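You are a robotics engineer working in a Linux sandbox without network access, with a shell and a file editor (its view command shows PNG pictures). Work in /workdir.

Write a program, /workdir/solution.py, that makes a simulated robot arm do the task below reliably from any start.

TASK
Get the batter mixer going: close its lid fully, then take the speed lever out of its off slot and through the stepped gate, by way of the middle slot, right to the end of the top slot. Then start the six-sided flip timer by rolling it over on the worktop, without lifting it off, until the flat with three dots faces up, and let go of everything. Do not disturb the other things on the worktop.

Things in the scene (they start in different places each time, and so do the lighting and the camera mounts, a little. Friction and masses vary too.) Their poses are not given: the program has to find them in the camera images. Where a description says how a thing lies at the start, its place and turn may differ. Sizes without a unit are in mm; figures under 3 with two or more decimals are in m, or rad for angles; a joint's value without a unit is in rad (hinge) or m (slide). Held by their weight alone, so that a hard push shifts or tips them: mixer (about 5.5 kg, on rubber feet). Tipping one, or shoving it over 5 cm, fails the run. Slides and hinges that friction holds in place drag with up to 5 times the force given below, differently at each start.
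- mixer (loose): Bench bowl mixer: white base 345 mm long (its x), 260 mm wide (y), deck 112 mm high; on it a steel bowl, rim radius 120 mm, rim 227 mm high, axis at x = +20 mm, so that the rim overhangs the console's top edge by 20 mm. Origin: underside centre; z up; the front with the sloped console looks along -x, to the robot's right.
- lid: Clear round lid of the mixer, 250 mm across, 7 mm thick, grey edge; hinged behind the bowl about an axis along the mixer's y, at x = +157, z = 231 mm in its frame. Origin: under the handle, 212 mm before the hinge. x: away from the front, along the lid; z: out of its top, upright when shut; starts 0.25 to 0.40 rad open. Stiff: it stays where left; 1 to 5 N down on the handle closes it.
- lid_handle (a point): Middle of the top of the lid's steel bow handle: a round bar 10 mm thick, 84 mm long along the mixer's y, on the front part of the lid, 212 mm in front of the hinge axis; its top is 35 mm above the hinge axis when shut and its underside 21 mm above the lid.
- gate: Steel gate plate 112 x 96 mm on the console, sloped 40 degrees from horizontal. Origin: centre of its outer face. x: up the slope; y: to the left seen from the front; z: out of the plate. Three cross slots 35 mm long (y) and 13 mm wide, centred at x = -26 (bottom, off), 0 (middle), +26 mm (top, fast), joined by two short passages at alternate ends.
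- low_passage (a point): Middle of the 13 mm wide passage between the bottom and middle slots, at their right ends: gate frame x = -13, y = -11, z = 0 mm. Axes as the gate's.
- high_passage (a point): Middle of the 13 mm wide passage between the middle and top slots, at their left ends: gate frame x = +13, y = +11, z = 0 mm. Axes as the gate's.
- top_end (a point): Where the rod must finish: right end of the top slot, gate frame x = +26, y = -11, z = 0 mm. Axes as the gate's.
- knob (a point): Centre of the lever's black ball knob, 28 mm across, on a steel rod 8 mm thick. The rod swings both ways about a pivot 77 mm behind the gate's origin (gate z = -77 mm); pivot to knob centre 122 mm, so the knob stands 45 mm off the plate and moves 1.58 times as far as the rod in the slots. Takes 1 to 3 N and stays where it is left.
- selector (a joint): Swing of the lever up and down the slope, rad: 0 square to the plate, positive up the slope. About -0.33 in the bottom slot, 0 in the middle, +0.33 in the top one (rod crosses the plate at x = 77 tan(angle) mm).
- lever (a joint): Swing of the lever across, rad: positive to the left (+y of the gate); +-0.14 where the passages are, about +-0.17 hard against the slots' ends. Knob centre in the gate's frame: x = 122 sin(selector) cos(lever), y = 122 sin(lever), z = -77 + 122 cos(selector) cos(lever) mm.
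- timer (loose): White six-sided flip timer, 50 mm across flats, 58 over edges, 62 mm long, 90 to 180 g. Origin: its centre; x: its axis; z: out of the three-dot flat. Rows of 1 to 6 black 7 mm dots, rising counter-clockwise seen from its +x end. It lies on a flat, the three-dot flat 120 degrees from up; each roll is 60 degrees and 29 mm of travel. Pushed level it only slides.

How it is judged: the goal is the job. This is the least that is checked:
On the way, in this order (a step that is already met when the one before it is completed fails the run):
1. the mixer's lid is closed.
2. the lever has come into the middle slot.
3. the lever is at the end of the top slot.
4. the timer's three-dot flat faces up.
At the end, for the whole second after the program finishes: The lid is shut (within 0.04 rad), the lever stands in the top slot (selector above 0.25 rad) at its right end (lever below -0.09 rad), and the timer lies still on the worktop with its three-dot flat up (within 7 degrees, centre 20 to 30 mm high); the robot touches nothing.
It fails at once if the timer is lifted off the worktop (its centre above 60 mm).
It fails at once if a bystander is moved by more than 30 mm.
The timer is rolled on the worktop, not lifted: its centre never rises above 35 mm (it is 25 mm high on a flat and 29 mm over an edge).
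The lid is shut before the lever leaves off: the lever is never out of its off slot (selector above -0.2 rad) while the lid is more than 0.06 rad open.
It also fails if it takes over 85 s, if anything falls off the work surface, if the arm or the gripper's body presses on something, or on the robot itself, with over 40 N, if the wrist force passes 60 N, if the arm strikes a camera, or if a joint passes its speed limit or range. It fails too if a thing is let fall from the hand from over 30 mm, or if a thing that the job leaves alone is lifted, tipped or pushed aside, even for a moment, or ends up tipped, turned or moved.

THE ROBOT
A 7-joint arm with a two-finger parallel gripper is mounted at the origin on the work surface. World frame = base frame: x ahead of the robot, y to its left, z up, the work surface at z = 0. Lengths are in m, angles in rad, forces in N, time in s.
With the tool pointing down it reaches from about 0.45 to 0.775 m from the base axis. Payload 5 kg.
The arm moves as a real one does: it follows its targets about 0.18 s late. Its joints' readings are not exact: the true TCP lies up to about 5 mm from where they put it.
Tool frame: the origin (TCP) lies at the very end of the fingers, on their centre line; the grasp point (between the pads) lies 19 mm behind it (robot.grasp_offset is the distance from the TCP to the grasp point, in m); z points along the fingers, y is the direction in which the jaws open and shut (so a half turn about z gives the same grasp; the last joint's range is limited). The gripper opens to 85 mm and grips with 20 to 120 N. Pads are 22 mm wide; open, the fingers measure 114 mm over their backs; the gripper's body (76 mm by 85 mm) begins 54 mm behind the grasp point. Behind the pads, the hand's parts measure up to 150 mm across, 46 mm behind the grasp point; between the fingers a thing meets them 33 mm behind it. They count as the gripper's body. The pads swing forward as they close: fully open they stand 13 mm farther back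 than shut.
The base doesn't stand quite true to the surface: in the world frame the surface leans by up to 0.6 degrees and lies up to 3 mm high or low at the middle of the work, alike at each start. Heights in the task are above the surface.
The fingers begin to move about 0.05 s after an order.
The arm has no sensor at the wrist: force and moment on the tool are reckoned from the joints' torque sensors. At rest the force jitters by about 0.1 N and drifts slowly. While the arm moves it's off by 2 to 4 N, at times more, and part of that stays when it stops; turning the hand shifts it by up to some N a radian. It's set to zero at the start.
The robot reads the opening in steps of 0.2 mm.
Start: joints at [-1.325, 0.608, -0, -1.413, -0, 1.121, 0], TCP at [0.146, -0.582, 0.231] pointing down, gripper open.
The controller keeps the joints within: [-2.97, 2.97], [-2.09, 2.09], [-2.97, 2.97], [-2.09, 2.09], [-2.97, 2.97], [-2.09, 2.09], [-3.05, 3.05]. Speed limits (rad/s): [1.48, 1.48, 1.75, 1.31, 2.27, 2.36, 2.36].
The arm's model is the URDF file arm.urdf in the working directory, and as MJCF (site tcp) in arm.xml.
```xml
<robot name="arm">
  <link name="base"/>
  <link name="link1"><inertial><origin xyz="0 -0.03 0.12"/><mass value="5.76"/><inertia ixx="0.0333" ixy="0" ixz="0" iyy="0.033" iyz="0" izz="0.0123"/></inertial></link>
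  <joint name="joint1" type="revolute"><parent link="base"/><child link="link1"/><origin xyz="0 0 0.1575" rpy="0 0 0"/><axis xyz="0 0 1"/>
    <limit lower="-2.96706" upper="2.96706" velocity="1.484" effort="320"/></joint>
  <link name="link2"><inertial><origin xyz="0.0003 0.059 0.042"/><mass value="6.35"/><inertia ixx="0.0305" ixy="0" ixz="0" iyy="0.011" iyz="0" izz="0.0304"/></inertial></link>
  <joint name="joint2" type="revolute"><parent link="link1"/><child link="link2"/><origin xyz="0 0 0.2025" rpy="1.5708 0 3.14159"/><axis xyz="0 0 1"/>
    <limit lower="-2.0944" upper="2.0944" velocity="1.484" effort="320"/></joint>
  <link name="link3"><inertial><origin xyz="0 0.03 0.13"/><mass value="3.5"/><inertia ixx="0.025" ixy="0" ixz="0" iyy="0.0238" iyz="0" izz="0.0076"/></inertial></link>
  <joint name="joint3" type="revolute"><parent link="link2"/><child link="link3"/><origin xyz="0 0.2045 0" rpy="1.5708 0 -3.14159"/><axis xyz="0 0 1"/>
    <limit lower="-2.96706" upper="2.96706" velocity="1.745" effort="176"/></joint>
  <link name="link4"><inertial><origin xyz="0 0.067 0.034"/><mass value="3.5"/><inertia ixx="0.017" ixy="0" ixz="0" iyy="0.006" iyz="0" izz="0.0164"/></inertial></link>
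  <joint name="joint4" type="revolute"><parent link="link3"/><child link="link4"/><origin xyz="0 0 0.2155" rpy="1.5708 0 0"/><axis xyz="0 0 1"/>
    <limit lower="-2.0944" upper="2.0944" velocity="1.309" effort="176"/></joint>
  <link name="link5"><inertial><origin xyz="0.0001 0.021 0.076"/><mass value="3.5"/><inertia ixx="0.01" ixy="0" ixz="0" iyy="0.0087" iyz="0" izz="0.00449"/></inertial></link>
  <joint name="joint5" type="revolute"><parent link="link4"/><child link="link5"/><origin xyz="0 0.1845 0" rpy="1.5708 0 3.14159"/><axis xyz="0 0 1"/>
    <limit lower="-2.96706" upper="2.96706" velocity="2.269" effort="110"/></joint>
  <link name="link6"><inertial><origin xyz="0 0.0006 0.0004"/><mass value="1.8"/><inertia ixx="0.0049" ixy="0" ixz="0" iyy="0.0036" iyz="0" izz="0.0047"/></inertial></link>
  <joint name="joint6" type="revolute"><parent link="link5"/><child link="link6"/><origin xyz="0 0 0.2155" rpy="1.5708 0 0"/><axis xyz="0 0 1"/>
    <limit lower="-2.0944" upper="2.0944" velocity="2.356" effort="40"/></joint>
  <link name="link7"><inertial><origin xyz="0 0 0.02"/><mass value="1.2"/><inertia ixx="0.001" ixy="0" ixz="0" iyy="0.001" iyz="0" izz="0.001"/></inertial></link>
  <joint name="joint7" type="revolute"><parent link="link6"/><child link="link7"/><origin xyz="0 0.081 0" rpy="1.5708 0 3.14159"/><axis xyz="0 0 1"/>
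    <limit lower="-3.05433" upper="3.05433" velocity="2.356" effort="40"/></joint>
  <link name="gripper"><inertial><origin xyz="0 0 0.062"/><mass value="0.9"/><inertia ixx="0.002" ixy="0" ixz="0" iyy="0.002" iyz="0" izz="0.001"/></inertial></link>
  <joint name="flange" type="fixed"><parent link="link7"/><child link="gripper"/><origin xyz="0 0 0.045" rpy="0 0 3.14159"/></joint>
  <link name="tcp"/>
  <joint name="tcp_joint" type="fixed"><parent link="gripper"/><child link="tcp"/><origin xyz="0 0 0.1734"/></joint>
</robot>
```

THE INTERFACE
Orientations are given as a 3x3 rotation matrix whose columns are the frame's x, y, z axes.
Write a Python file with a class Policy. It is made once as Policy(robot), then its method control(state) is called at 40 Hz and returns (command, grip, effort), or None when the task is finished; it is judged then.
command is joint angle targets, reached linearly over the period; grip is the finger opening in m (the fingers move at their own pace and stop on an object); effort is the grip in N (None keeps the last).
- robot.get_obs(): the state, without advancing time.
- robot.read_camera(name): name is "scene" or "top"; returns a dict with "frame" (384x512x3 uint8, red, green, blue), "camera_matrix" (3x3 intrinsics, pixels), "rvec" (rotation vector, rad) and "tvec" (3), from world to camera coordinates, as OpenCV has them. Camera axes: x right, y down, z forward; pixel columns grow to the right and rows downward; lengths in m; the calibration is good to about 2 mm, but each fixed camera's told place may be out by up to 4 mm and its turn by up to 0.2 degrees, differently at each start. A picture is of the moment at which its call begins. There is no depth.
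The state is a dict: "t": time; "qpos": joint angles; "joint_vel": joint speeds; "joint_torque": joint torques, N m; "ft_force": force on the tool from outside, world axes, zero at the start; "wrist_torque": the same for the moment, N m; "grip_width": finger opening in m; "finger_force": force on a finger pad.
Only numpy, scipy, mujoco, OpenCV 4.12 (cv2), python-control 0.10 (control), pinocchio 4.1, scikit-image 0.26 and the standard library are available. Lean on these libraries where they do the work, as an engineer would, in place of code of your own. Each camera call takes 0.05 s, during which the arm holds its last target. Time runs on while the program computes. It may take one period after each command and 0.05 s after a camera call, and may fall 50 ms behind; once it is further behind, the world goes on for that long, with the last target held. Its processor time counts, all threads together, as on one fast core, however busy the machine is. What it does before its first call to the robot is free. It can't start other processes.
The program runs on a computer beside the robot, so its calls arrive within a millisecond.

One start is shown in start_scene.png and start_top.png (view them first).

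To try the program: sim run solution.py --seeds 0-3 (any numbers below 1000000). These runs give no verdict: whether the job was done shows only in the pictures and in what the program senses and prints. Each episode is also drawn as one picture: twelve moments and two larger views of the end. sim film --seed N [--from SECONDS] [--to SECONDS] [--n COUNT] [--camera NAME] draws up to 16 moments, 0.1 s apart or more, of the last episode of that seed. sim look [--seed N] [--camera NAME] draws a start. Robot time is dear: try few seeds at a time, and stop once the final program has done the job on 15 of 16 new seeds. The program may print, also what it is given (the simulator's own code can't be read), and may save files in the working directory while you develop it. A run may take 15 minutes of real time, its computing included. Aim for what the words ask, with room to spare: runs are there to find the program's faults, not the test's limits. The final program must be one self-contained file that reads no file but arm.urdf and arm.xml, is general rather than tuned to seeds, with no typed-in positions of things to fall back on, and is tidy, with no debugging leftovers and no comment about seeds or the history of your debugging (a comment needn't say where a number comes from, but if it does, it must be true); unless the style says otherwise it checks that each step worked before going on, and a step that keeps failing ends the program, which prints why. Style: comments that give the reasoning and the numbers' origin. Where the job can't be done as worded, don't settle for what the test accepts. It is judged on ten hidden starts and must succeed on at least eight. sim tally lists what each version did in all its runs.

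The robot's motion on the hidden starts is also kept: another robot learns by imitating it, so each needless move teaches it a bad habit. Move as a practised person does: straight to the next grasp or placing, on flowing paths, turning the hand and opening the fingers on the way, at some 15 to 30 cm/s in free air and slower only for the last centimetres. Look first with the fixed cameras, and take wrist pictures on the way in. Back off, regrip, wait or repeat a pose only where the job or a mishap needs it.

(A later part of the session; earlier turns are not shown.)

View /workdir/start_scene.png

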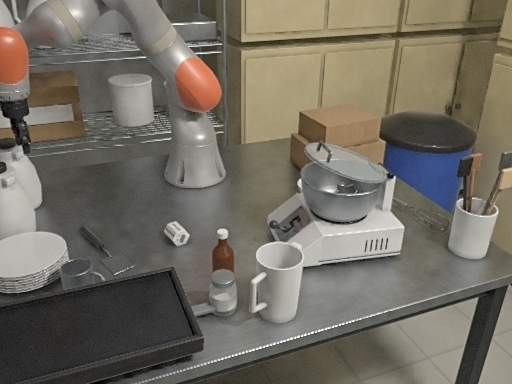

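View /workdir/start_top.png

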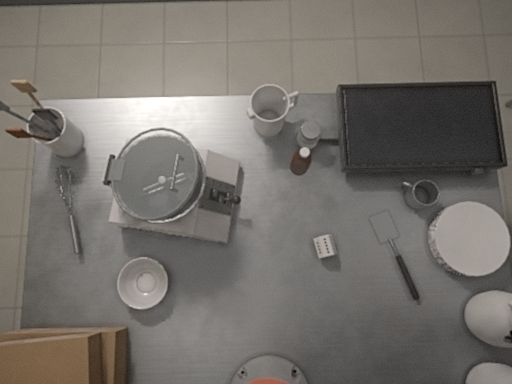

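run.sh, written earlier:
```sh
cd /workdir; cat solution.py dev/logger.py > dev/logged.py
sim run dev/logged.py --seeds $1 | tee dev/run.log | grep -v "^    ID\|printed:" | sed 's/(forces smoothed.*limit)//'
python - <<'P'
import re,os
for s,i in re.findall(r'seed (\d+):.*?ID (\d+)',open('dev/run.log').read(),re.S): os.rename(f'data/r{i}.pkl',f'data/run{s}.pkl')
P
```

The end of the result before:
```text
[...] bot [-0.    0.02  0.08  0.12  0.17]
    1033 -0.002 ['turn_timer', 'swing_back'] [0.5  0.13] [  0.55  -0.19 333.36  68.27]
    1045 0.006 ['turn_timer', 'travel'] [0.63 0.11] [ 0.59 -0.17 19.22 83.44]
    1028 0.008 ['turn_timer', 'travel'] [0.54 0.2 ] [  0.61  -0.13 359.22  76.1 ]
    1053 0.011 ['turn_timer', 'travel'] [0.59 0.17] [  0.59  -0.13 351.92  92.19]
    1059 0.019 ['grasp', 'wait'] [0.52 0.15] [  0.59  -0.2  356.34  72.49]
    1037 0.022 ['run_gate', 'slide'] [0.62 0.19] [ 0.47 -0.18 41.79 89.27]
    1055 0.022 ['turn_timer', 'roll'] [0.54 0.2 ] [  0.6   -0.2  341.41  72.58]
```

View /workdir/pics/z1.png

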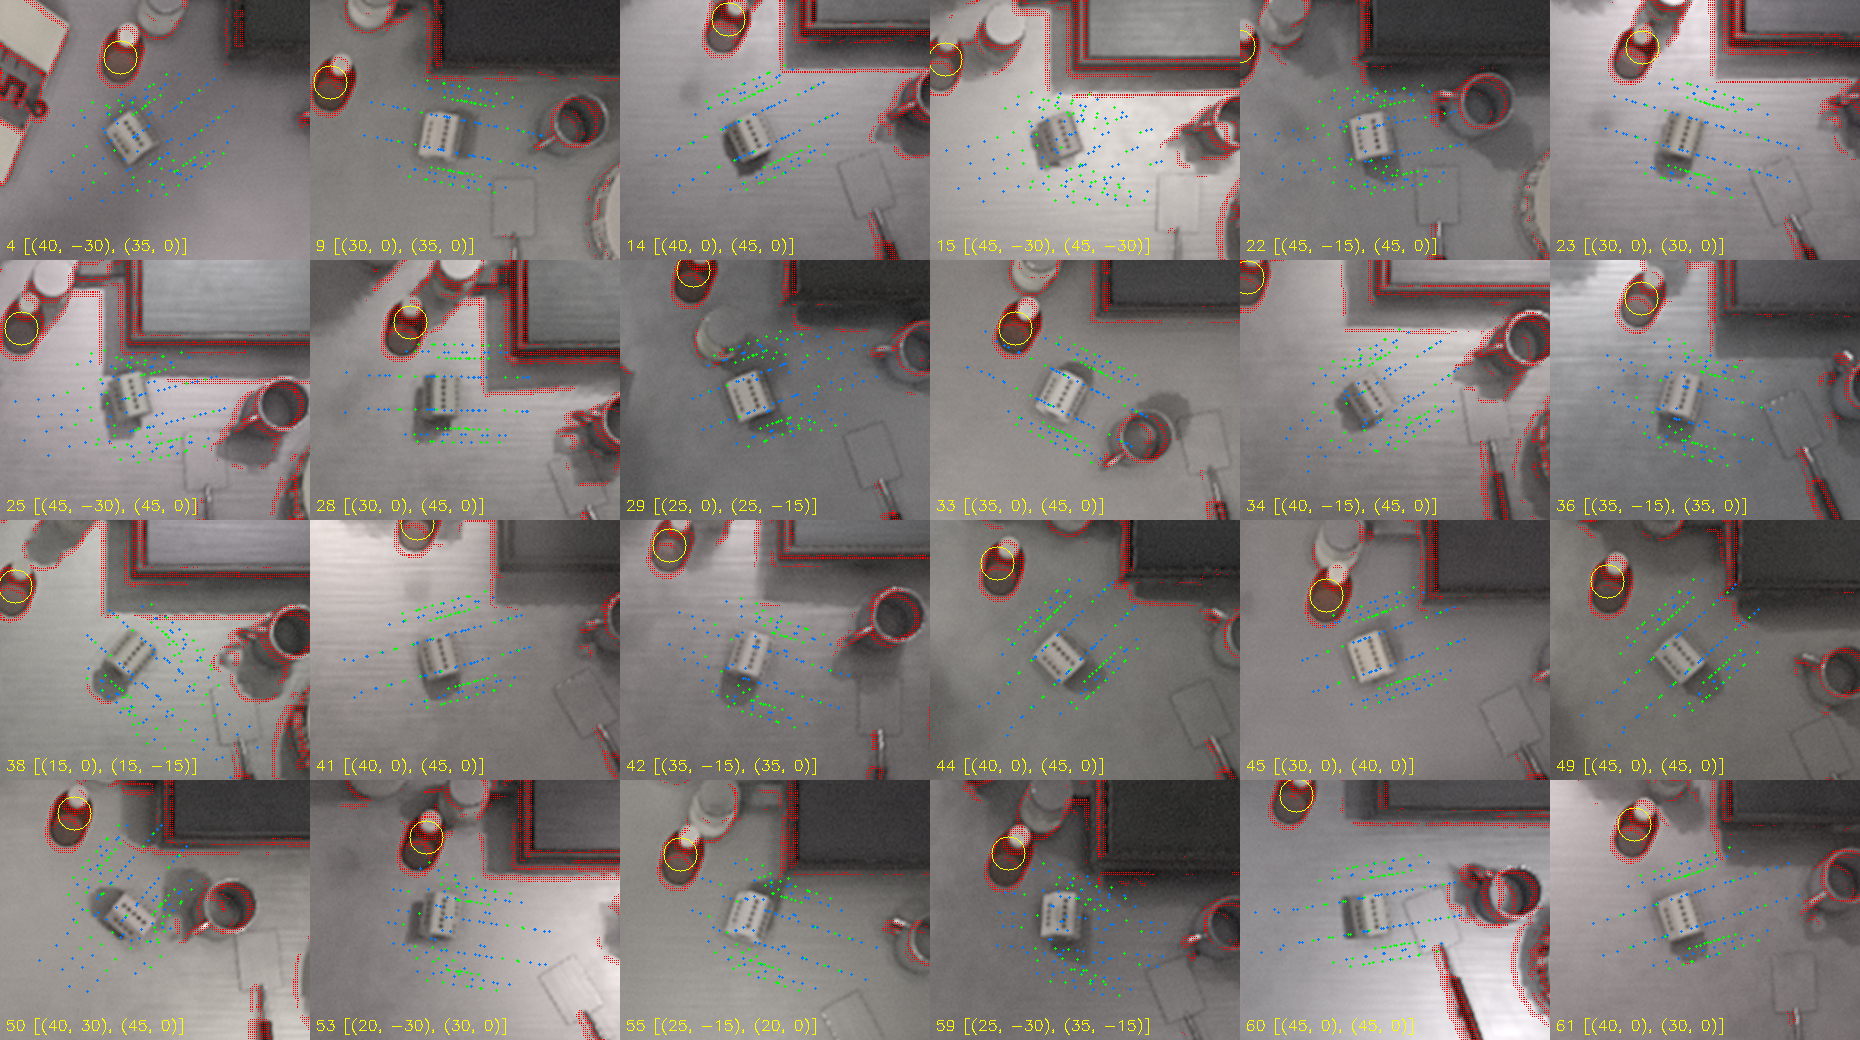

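```bash
cd /workdir && wc -l solution.py && cat solution.py | sed -n 1,420p
```

```bash
cd /workdir && sed -n 421,1100p solution.py
```

```bash
cd /workdir && cat dev/run.sh dev/logged.py dev/summ.py dev/diff.py dev/diffs.py | head -220; sim tally
```

```text
966 solution.py
"""Shut the mixer's lid, take its lever through the gate, and roll the flip timer to three dots.

The mixer and the timer are found by fitting their known shapes to the fixed cameras' pictures.
Cameras and joints are each some mm off, so every contact is finished by feel:
  1. the shut fingertips follow the handle's arc until the lid lands;
  2. the knob is held and run from wall to wall of the gate;
  3. the timer is held by its ends and tipped over one edge at a time, pressed on the worktop.
"""
import cv2
import mujoco
import numpy as np
from scipy.interpolate import BPoly
from scipy.ndimage import map_coordinates
from scipy.optimize import minimize
from scipy.spatial import KDTree
from scipy.spatial.transform import Rotation

MM = 1e-3
DT = 0.025  # control period, s
EX, EY, EZ = np.eye(3)


class Failure(Exception):
    """A step that cannot be completed; the message says why."""


class Mishap(Failure):
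    """A step went wrong in a way that a new look and another try may mend."""


def rot(axis, angle):
    return cv2.Rodrigues(np.asarray(axis, float) * angle)[0]


def unit(v):
    return v / np.linalg.norm(v, axis=-1, keepdims=True)


def mm(*values):
    return np.array(values, float) * MM


# ---------------------------------------------------------------- the things
# Sizes are from the task's description unless marked as measured.

# Mixer frame. The gate lies in the middle of the console (which runs from x = -172.5 to
# -80 mm at 40 degrees), about 2 mm proud of it.
GATE_R = rot(EY, -np.radians(40))
GATE_P = mm(-127.5, 0, 75)
HINGE = mm(157, 0, 231)
HANDLE_BAR = mm(-212, 0, 30)  # from the hinge, lid shut: the bar's axis, 5 mm under its top
BOWL_AXIS = mm(20, 0, 0)
LID_RADIUS = 125 * MM

# Gate frame.
PLATE = mm((-56, 48, 0), (-56, -48, 0), (56, -48, 0), (56, 48, 0))
SLOTS = np.c_[mm((-32.5, 17.5), (-32.5, -17.5), (6.5, -17.5), (6.5, 4.5), (19.5, 4.5),
                 (19.5, -17.5), (32.5, -17.5), (32.5, 17.5), (-6.5, 17.5), (-6.5, -4.5),
                 (-19.5, -4.5), (-19.5, 17.5)), np.zeros(12)]
PIVOT = mm(0, 0, -77)
LEVER_LENGTH = 122 * MM
KNOB_RADIUS = 14 * MM
SLOT_STEP = np.arctan(26 / 77)  # selector angle from one slot to the next
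SLOT_END = 0.17                 # lever angle hard against a slot's end
SLOT_PLAY = 0.03                # selector angle from a slot's middle to its side (2.5 mm in 77)

# Where the lever can stand, as selector and lever angles.
OFF_SLOT, MIDDLE_SLOT, TOP_SLOT = ([(slot * SLOT_STEP, l) for l in np.linspace(-SLOT_END, SLOT_END, 35)]
                                   for slot in (-1, 0, 1))
PASSAGES = [(side * s, side * 0.14) for side in (-1, 1) for s in np.linspace(0, SLOT_STEP, 12)]

TIMER_HEIGHT = 25 * MM  # centre over a flat
TIMER_SIDE = 2 * TIMER_HEIGHT * np.tan(np.pi / 6)
TIMER_LENGTH = 62 * MM
ROLL = np.pi / 3
DOT_PITCH = 9.6 * MM    # measured in the top camera's pictures


def rod_direction(selector, lever):
    return np.array([np.sin(selector) * np.cos(lever), np.sin(lever),
                     np.cos(selector) * np.cos(lever)])


class Mixer:
    """The mixer's pose, and where its parts are in the world."""

    def __init__(self, gate, yaw):
        self.gate, self.yaw = np.asarray(gate, float), yaw
        self.R = rot(EZ, yaw)
        self.p = self.gate - self.R @ GATE_P
        self.gate_R = self.R @ GATE_R

    def point(self, local):
        return local @ self.R.T + self.p

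    def handle_top(self, lid_angle):
        return self.point(HINGE + rot(EY, lid_angle) @ HANDLE_BAR + 5 * MM * EZ)

    def knob(self, selector, lever):
        return self.gate + self.gate_R @ (PIVOT + LEVER_LENGTH * rod_direction(selector, lever))


class Timer:
    """The timer on a flat: R has x along its axis and z up; `up` is the dot count on top."""

    def __init__(self, p, yaw, up):
        self.p, self.yaw, self.up = np.asarray(p, float), yaw, up
        self.R = rot(EZ, yaw)

    def flats(self):
        """Dot positions and frame (z outward) of each flat, the top one first."""
        for k in (0, -1, 1, -2, 2):
            R = self.R @ rot(EX, k * ROLL)
            count = (self.up + k - 1) % 6 + 1
            along = (np.arange(count) - (count - 1) / 2) * DOT_PITCH
            yield self.p + TIMER_HEIGHT * R[:, 2] + np.outer(along, R[:, 0]), R

    def way_to_three(self):
        """+1 if the shorter way is a positive turn about its x, which lowers the count; else -1."""
        return 1 if (self.up - 3) % 6 <= 3 else -1


# -------------------------------------------------------------------- vision

def sample(image, uv):
    return map_coordinates(image, [uv[..., 1], uv[..., 0]], order=1, mode="nearest")


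def blur(image, sigma):
    return cv2.GaussianBlur(image, (0, 0), sigma)


def climb(score, start, steps):
    """The local maximum of `score` near `start`, and its value."""
    start, steps, n = np.asarray(start, float), np.asarray(steps, float), len(start)
    best = minimize(lambda u: -score(start + u * steps), np.zeros(n), method="Nelder-Mead",
                    options=dict(initial_simplex=np.r_[np.zeros((1, n)), np.eye(n)],
                                 xatol=0.05, fatol=1e-3))
    return start + best.x * steps, -best.fun


class View:
    """One camera's picture, as log brightness so that contrasts don't depend on the light."""

    def __init__(self, shot):
        R, t = cv2.Rodrigues(np.asarray(shot["rvec"], float))[0], np.ravel(shot["tvec"])
        self.P = shot["camera_matrix"] @ np.c_[R, t]
        self.eye = -R.T @ t
        self.refresh(shot)

    def refresh(self, shot):
        """Take in a newer picture, keeping the corrected calibration."""
        self.log = np.log(cv2.cvtColor(shot["frame"], cv2.COLOR_RGB2GRAY).astype(np.float32) + 20)
        self.soft = blur(self.log, 0.7)

    def pixels(self, points):
        h = points @ self.P[:, :3].T + self.P[:, 3]
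        return h[..., :2] / h[..., 2:]

    def jacobian(self, point):
        """Pixels moved per metre along each world axis."""
        return (self.pixels(point + MM * np.eye(3)) - self.pixels(point)).T / MM

    def shift(self, pixels):
        """Correct the calibration by moving all projections by so many pixels."""
        self.P[:2] += np.outer(pixels, self.P[2])

    def plan(self, z, low, high, step):
        """The picture redrawn as a map of the level plane at height z (columns x, rows y)."""
        plane = np.array([[step, 0, low[0]], [0, step, low[1]], [0, 0, z], [0, 0, 1]])
        size = tuple(int(n) for n in np.subtract(high, low) / step)
        return cv2.warpPerspective(self.log, self.P @ plane, size, borderMode=cv2.BORDER_REPLICATE,
                                   flags=cv2.INTER_CUBIC | cv2.WARP_INVERSE_MAP)


STEP_EDGE, DARK_INSIDE, DARK_LINE = range(3)


class Outline:
    """Edges of a thing as (kind, polyline) pairs, scored by the contrast found along them.

    A STEP_EDGE may be darker on either side, a DARK_INSIDE polygon runs counter-clockwise
    as seen, and a DARK_LINE is darker than both its sides.
    """

    def __init__(self, lines):
        points, tangents, segment, kinds = [], [], [], []
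        for kind, line in lines:
            for a, b in zip(line[:-1], line[1:]):
                n = max(2, int(np.linalg.norm(b - a) / (4 * MM)))  # about one to a pixel
                points.append(a + np.outer((np.arange(n) + 0.5) / n, b - a))
                tangents.append(np.tile(unit(b - a) * MM, (n, 1)))
                segment += [len(kinds)] * n
                kinds.append(kind)
        self.points, self.tangents = np.vstack(points), np.vstack(tangents)
        self.segment, self.kinds = np.array(segment), np.array(kinds)
        self.is_line = self.kinds[self.segment] == DARK_LINE

    def score(self, view, R, p, shift=0.0):
        world = self.points @ R.T + p
        uv = view.pixels(world)
        normal = unit(view.pixels(world + self.tangents @ R.T) - uv)[:, ::-1] * [-1, 1]
        normal *= np.where(self.is_line, 1.6, 0.8)[:, None]
        right, middle, left = sample(view.soft, np.array([uv + normal, uv, uv - normal]) + shift)
        contrast = np.where(self.is_line, right + left - 2 * middle, right - left)
        # Saturating keeps a few glints from outweighing the rest of the outline.
        sums = np.bincount(self.segment, np.tanh(contrast / 0.3))
        return np.where(self.kinds == STEP_EDGE, np.abs(sums), sums).sum() / len(world)


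def mixer_outlines():
    """What the top camera and the scene camera see of the mixer's base."""
    def on_gate(points):
        return points @ GATE_R.T + GATE_P

    gate = [(DARK_INSIDE, on_gate(np.r_[SLOTS, SLOTS[:1]])),
            (STEP_EDGE, on_gate(PLATE[1:3])), (STEP_EDGE, on_gate(PLATE[[3, 0]]))]
    top = [(STEP_EDGE, mm((-80, -130, 112), (-172.5, -130, 34.4), (-172.5, -50, 34.4))),
           (STEP_EDGE, mm((-172.5, 50, 34.4), (-172.5, 130, 34.4), (-80, 130, 112),
                          (172.5, 130, 112), (172.5, 80, 112)))]
    # The stripe and the five vents on the side were measured in the scene camera's pictures.
    scene = [(STEP_EDGE, mm((-172.5, 130, 34.4), (-80, 130, 112))),
             (STEP_EDGE, mm((-172.5, -130, 34.4), (-80, -130, 112))),
             (DARK_LINE, mm((-75, -130, 27), (170, -130, 27)))]
    scene += [(DARK_LINE, mm((x, -130, 45), (x, -130, 80))) for x in range(59, 124, 16)]
    return Outline(gate + top), Outline(gate + scene)


BASE_FROM_TOP, BASE_FROM_SCENE = mixer_outlines()
REACH_LOW, REACH_HIGH = (0.3, -0.6), (0.85, 0.6)  # the part of the worktop that is searched


def spot_gate(top):
    """Rough place and yaw of the gate, by matching its S-shaped slot all over the top picture."""
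    step, n, fine = 3 * MM, 48, 4  # about a pixel; template size; its supersampling

    def band(image, sigma):  # drops the broad shading, which any jug would match
        return blur(image, sigma) - blur(image, 3)

    plan = band(top.plan(GATE_P[2], REACH_LOW, REACH_HIGH, step), 0.6)
    ray = np.r_[np.add(REACH_LOW, REACH_HIGH) / 2, GATE_P[2]] - top.eye
    found = []
    for yaw in np.radians(np.arange(34, 147, 8)):  # the front looks to the robot's right
        template = np.zeros((n * fine, n * fine), np.float32)
        for polygon, shade in ((PLATE, -0.3), (SLOTS, -1.0)):
            p = polygon @ (rot(EZ, yaw) @ GATE_R).T
            p = p[:, :2] - p[:, 2:] * ray[:2] / ray[2]
            cv2.fillPoly(template, [np.round((p / step + n / 2) * fine - 0.5).astype(np.int32)], shade)
        template = band(cv2.resize(template, (n, n), interpolation=cv2.INTER_AREA), 0.9)[10:-10, 10:-10]
        _, match, _, corner = cv2.minMaxLoc(cv2.matchTemplate(plan, template, cv2.TM_CCOEFF_NORMED))
        found.append((match, REACH_LOW + (np.array(corner) + (len(template) - 1) / 2) * step, yaw))
    match, place, yaw = max(found, key=lambda f: f[0])
    if match < 0.55:  # the gate matches at about 0.8, other things at up to about 0.5
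        raise Failure("the mixer's gate is not to be seen")
    return place, yaw


def find_mixer(top, scene):
    """The mixer's pose from both cameras. Both views are shifted to agree with it."""
    def mixer_at(place, yaw):
        return Mixer(np.r_[place, GATE_P[2]], yaw)

    def from_top(place, yaw):
        m = mixer_at(place, yaw)
        return BASE_FROM_TOP.score(top, m.R, m.p)

    def from_scene(place, yaw, shift):
        m = mixer_at(place, yaw)
        return BASE_FROM_SCENE.score(scene, m.R, m.p, np.asarray(shift))

    place, yaw = spot_gate(top)
    yaw = max(yaw + np.radians(np.arange(-16, 17)), key=lambda a: from_top(place, a))
    x, _ = climb(lambda x: from_top(x[:2], x[2]), np.r_[place, yaw], [2 * MM, 2 * MM, 0.01])
    # The two calibrations disagree by a few pixels, so the scene view gets an offset of its own.
    shift = max(((i, j) for i in range(-6, 7) for j in range(-6, 7)),
                key=lambda s: from_scene(x[:2], x[2], s))
    x, _ = climb(lambda x: from_top(x[:2], x[2]) + from_scene(x[:2], x[2], x[3:]),
                 np.r_[x, shift], [MM, MM, 0.005, 0.5, 0.5])
    gate, yaw, shift = np.r_[x[:2], GATE_P[2]], x[2], x[3:]

    # Triangulate. Each camera is off by about a pixel (3 mm), and the worktop's height is
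    # known about as well, so the three are weighted alike.
    J_top, J_scene = top.jacobian(gate), scene.jacobian(gate)
    move = np.linalg.lstsq(np.vstack([J_top, J_scene, EZ / (3 * MM)]), np.r_[0, 0, shift, 0], rcond=None)[0]
    top.shift(-J_top @ move)
    scene.shift(shift - J_scene @ move)
    return Mixer(gate + move, yaw)


def find_lever(mixer, views, places):
    """Which of `places`, pairs of selector and lever angles, has the black knob."""
    a = np.linspace(0, 2 * np.pi, 24, endpoint=False)
    ring = np.c_[np.cos(a), np.sin(a)]
    radii = [KNOB_RADIUS * np.linalg.norm(view.jacobian(mixer.gate), 2) for view in views]

    def dark_disc(angles):
        knob, total = mixer.knob(*angles), 0.0
        for view, r in zip(views, radii):
            outside, inside = sample(view.soft, view.pixels(knob) + np.array([ring * (r + 0.8), ring * (r - 0.8)]))
            total += np.tanh((outside - inside) / 0.3).mean()
        return total / len(views)

    angles = max(places, key=dark_disc)
    if dark_disc(angles) < 0.3:  # about 0.7 when both cameras see the knob
        raise Failure("the lever's knob is not to be seen")
    return np.array(angles)


# Points on a strip along a flat's row of dots, and a basis for the shading across that strip.
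FLAT_GRID = np.stack(np.meshgrid(np.arange(-28, 29, 1.6), np.arange(-4, 5, 2.0), [0]), -1).reshape(-1, 3) * MM
FLAT_SHADING = np.linalg.qr(np.vander(FLAT_GRID[:, 1], 2))[0]


def timer_match(view, timer):
    """Correlation of the picture with the dots, averaged over the flats that face the camera."""
    matches, weights = [], []
    sight = unit(view.eye - timer.p)
    for dots, R in timer.flats():
        facing = R[:, 2] @ sight
        if facing > 0.3:
            uv = view.pixels(dots.mean(0) + FLAT_GRID @ R.T)
            gaps = ((uv[:, None] - view.pixels(dots)) ** 2).sum(-1)
            drawn = -np.exp(-gaps / (2 * 0.9 ** 2)).sum(1)  # a dot shows as a 0.9 pixel blur
            both = np.array([drawn, sample(view.log, uv)])
            drawn, seen = unit(both - both @ FLAT_SHADING @ FLAT_SHADING.T + 1e-9)
            matches.append(drawn @ seen)
            weights.append(facing - 0.3)
    return np.average(matches, weights=weights)


def find_timer(view, worktop, counts, expected=None):
    """The timer, with one of `counts` dots on top: anywhere in reach, or near the `expected` one."""
    low, high = (expected.p[:2] - 0.09, expected.p[:2] + 0.09) if expected else (REACH_LOW, REACH_HIGH)
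    step, z = 2 * MM, worktop + 2 * TIMER_HEIGHT
    plan = blur(view.plan(z, low, high, step), 0.7)
    # The smaller curvature of the brightness is large at a dark dot but not along a dark line.
    xx, yy, xy = (cv2.Sobel(plan, cv2.CV_32F, *order, ksize=3) for order in ((2, 0), (0, 2), (1, 1)))
    dotness = np.sqrt(np.maximum((xx + yy) / 2 - np.hypot((xx - yy) / 2, xy), 0))
    rows, cols = np.nonzero(dotness == cv2.dilate(dotness, np.ones((3, 3))))
    keep = np.argsort(-dotness[rows, cols])[:250]
    peaks = np.c_[low + np.c_[cols[keep], rows[keep]] * step, np.full(len(keep), z)]

    # Try each peak as a middle dot of the top flat, at each yaw, and score the other dots.
    guesses = []
    for up in counts:
        trials = []
        for yaw in np.radians(np.arange(0, 360, 6)):
            flats = [dots for dots, _ in Timer(np.zeros(3), yaw, up).flats()][:3]
            centres = peaks - flats[0][up // 2]
            dots = centres[:, None] + np.vstack(flats)
            on_plan = view.eye + (dots - view.eye) * (z - view.eye[2]) / (dots[..., 2:] - view.eye[2])
            scores = sample(dotness, (on_plan[..., :2] - low) / step).sum(1)
            trials += [(scores[i], Timer(centres[i], yaw, up)) for i in np.argsort(-scores)[:3]]
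        guesses += [timer for _, timer in sorted(trials, key=lambda t: -t[0])[:30]]

    def refined(guess):
        def at(x):
            return Timer(np.r_[x[:2], guess.p[2]], x[2], guess.up)
        x, match = climb(lambda x: timer_match(view, at(x)), np.r_[guess.p[:2], guess.yaw], [MM, MM, 0.05])
        return match, at(x)

    guesses.sort(key=lambda timer: -timer_match(view, timer))
    match, timer = max(map(refined, guesses[:4] + ([expected] if expected else [])), key=lambda r: r[0])
    if match < 0.75:  # above 0.85 in plain view
        raise Failure("the timer is not to be seen")
    return timer


def triangulate_timer(timer, top, scene):
    """Set the timer's height, along the top camera's sight line, by the scene camera if it sees it."""
    sight = (top.eye - timer.p) / (top.eye - timer.p)[2]
    aside = unit(np.cross(scene.eye - timer.p, EZ))

    def at(x):
        return Timer(timer.p + x[0] * sight + x[1] * aside, timer.yaw, timer.up)

    start = max(((z, 0) for z in np.arange(-8, 9, 2) * MM), key=lambda x: timer_match(scene, at(x)))
    x, match = climb(lambda x: timer_match(scene, at(x)), start, [MM, MM])
    return at(x) if match > 0.8 and abs(x[1]) < 3 * MM else timer


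def find_hand(scene, p, R):
    """How far the upright hand is seen from where it is thought to be, across the line of sight.

    The gripper's black body is a cylinder 75 mm across from 130 to 160 mm behind the TCP (measured).
    """
    aside = unit(np.cross(R[:, 2], scene.eye - p))
    upper, lower, radius = -160 * MM * R[:, 2], -130 * MM * R[:, 2], 37.5 * MM * aside
    body = Outline([(DARK_INSIDE, [lower - radius, upper - radius]), (DARK_INSIDE, [upper + radius, lower + radius])])
    contrast, offset = max((body.score(scene, np.eye(3), p + x * aside), x) for x in np.arange(-10, 10.1, 0.5) * MM)
    return offset * aside if contrast > 0.5 else np.zeros(3)


def find_clutter(top, timer):
    """Points on strong edges around the timer: whatever the hand had better keep away from."""
    step, low, z = 3 * MM, timer.p[:2] - 0.3, timer.p[2]
    plan = blur(top.plan(z, low, low + 0.6, step), 0.8)
    rows, cols = np.nonzero(np.hypot(*np.gradient(plan)) > 0.09)  # above the steel's grain and soft shadows
    points = low + np.c_[cols, rows] * step
    points = points[np.linalg.norm(points - timer.p[:2], axis=1) > 70 * MM]  # less the timer and its shadow
    # One picture gives no heights: take them for rims as high as the hand's knuckles will be.
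    return KDTree(top.eye[:2] + (points - top.eye[:2]) * (top.eye[2] - 75 * MM) / (top.eye[2] - z))


# ------------------------------------------------------------------- the arm

JOINT_RANGE = np.array([2.97, 2.09, 2.97, 2.09, 2.97, 2.09, 3.05])
JOINT_SPEED = np.array([1.48, 1.48, 1.75, 1.31, 2.27, 2.36, 2.36])
SPEED_SHARE = 0.8  # of the joints' speed limits, the most that is used
SHOULDER = mm(0, 0, 360)
WRIST_TO_TCP = 299.4 * MM
WRIST_REACH = 0.44, 0.77  # from the shoulder; the elbow is at its limit at 0.41 and straight at 0.82
REACH_SPARE = 20 * MM     # beyond that, if there is no other way
ELBOWS = np.arange(-3, 4) * 0.3  # the third joint's angles to choose from
# The open hand's outermost points in the tool frame: fingertips, knuckles, body and flange.
HAND_CORNERS = np.array([mm(i * x, j * y, -z) for i in (-1, 1) for j in (-1, 1) for x, y, z in
                         ((11, 53, 10), (14, 73, 65), (14, 62, 100), (38, 25, 75), (38, 25, 110),
                          (38, 25, 140), (42, 25, 170), (50, 30, 210))])
# Measured: the arm follows its targets after a 0.08 s delay and a 0.1 s first-order lag.
# Commanding ahead by the speed times LEAD cancels the lag; the delay remains.
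```

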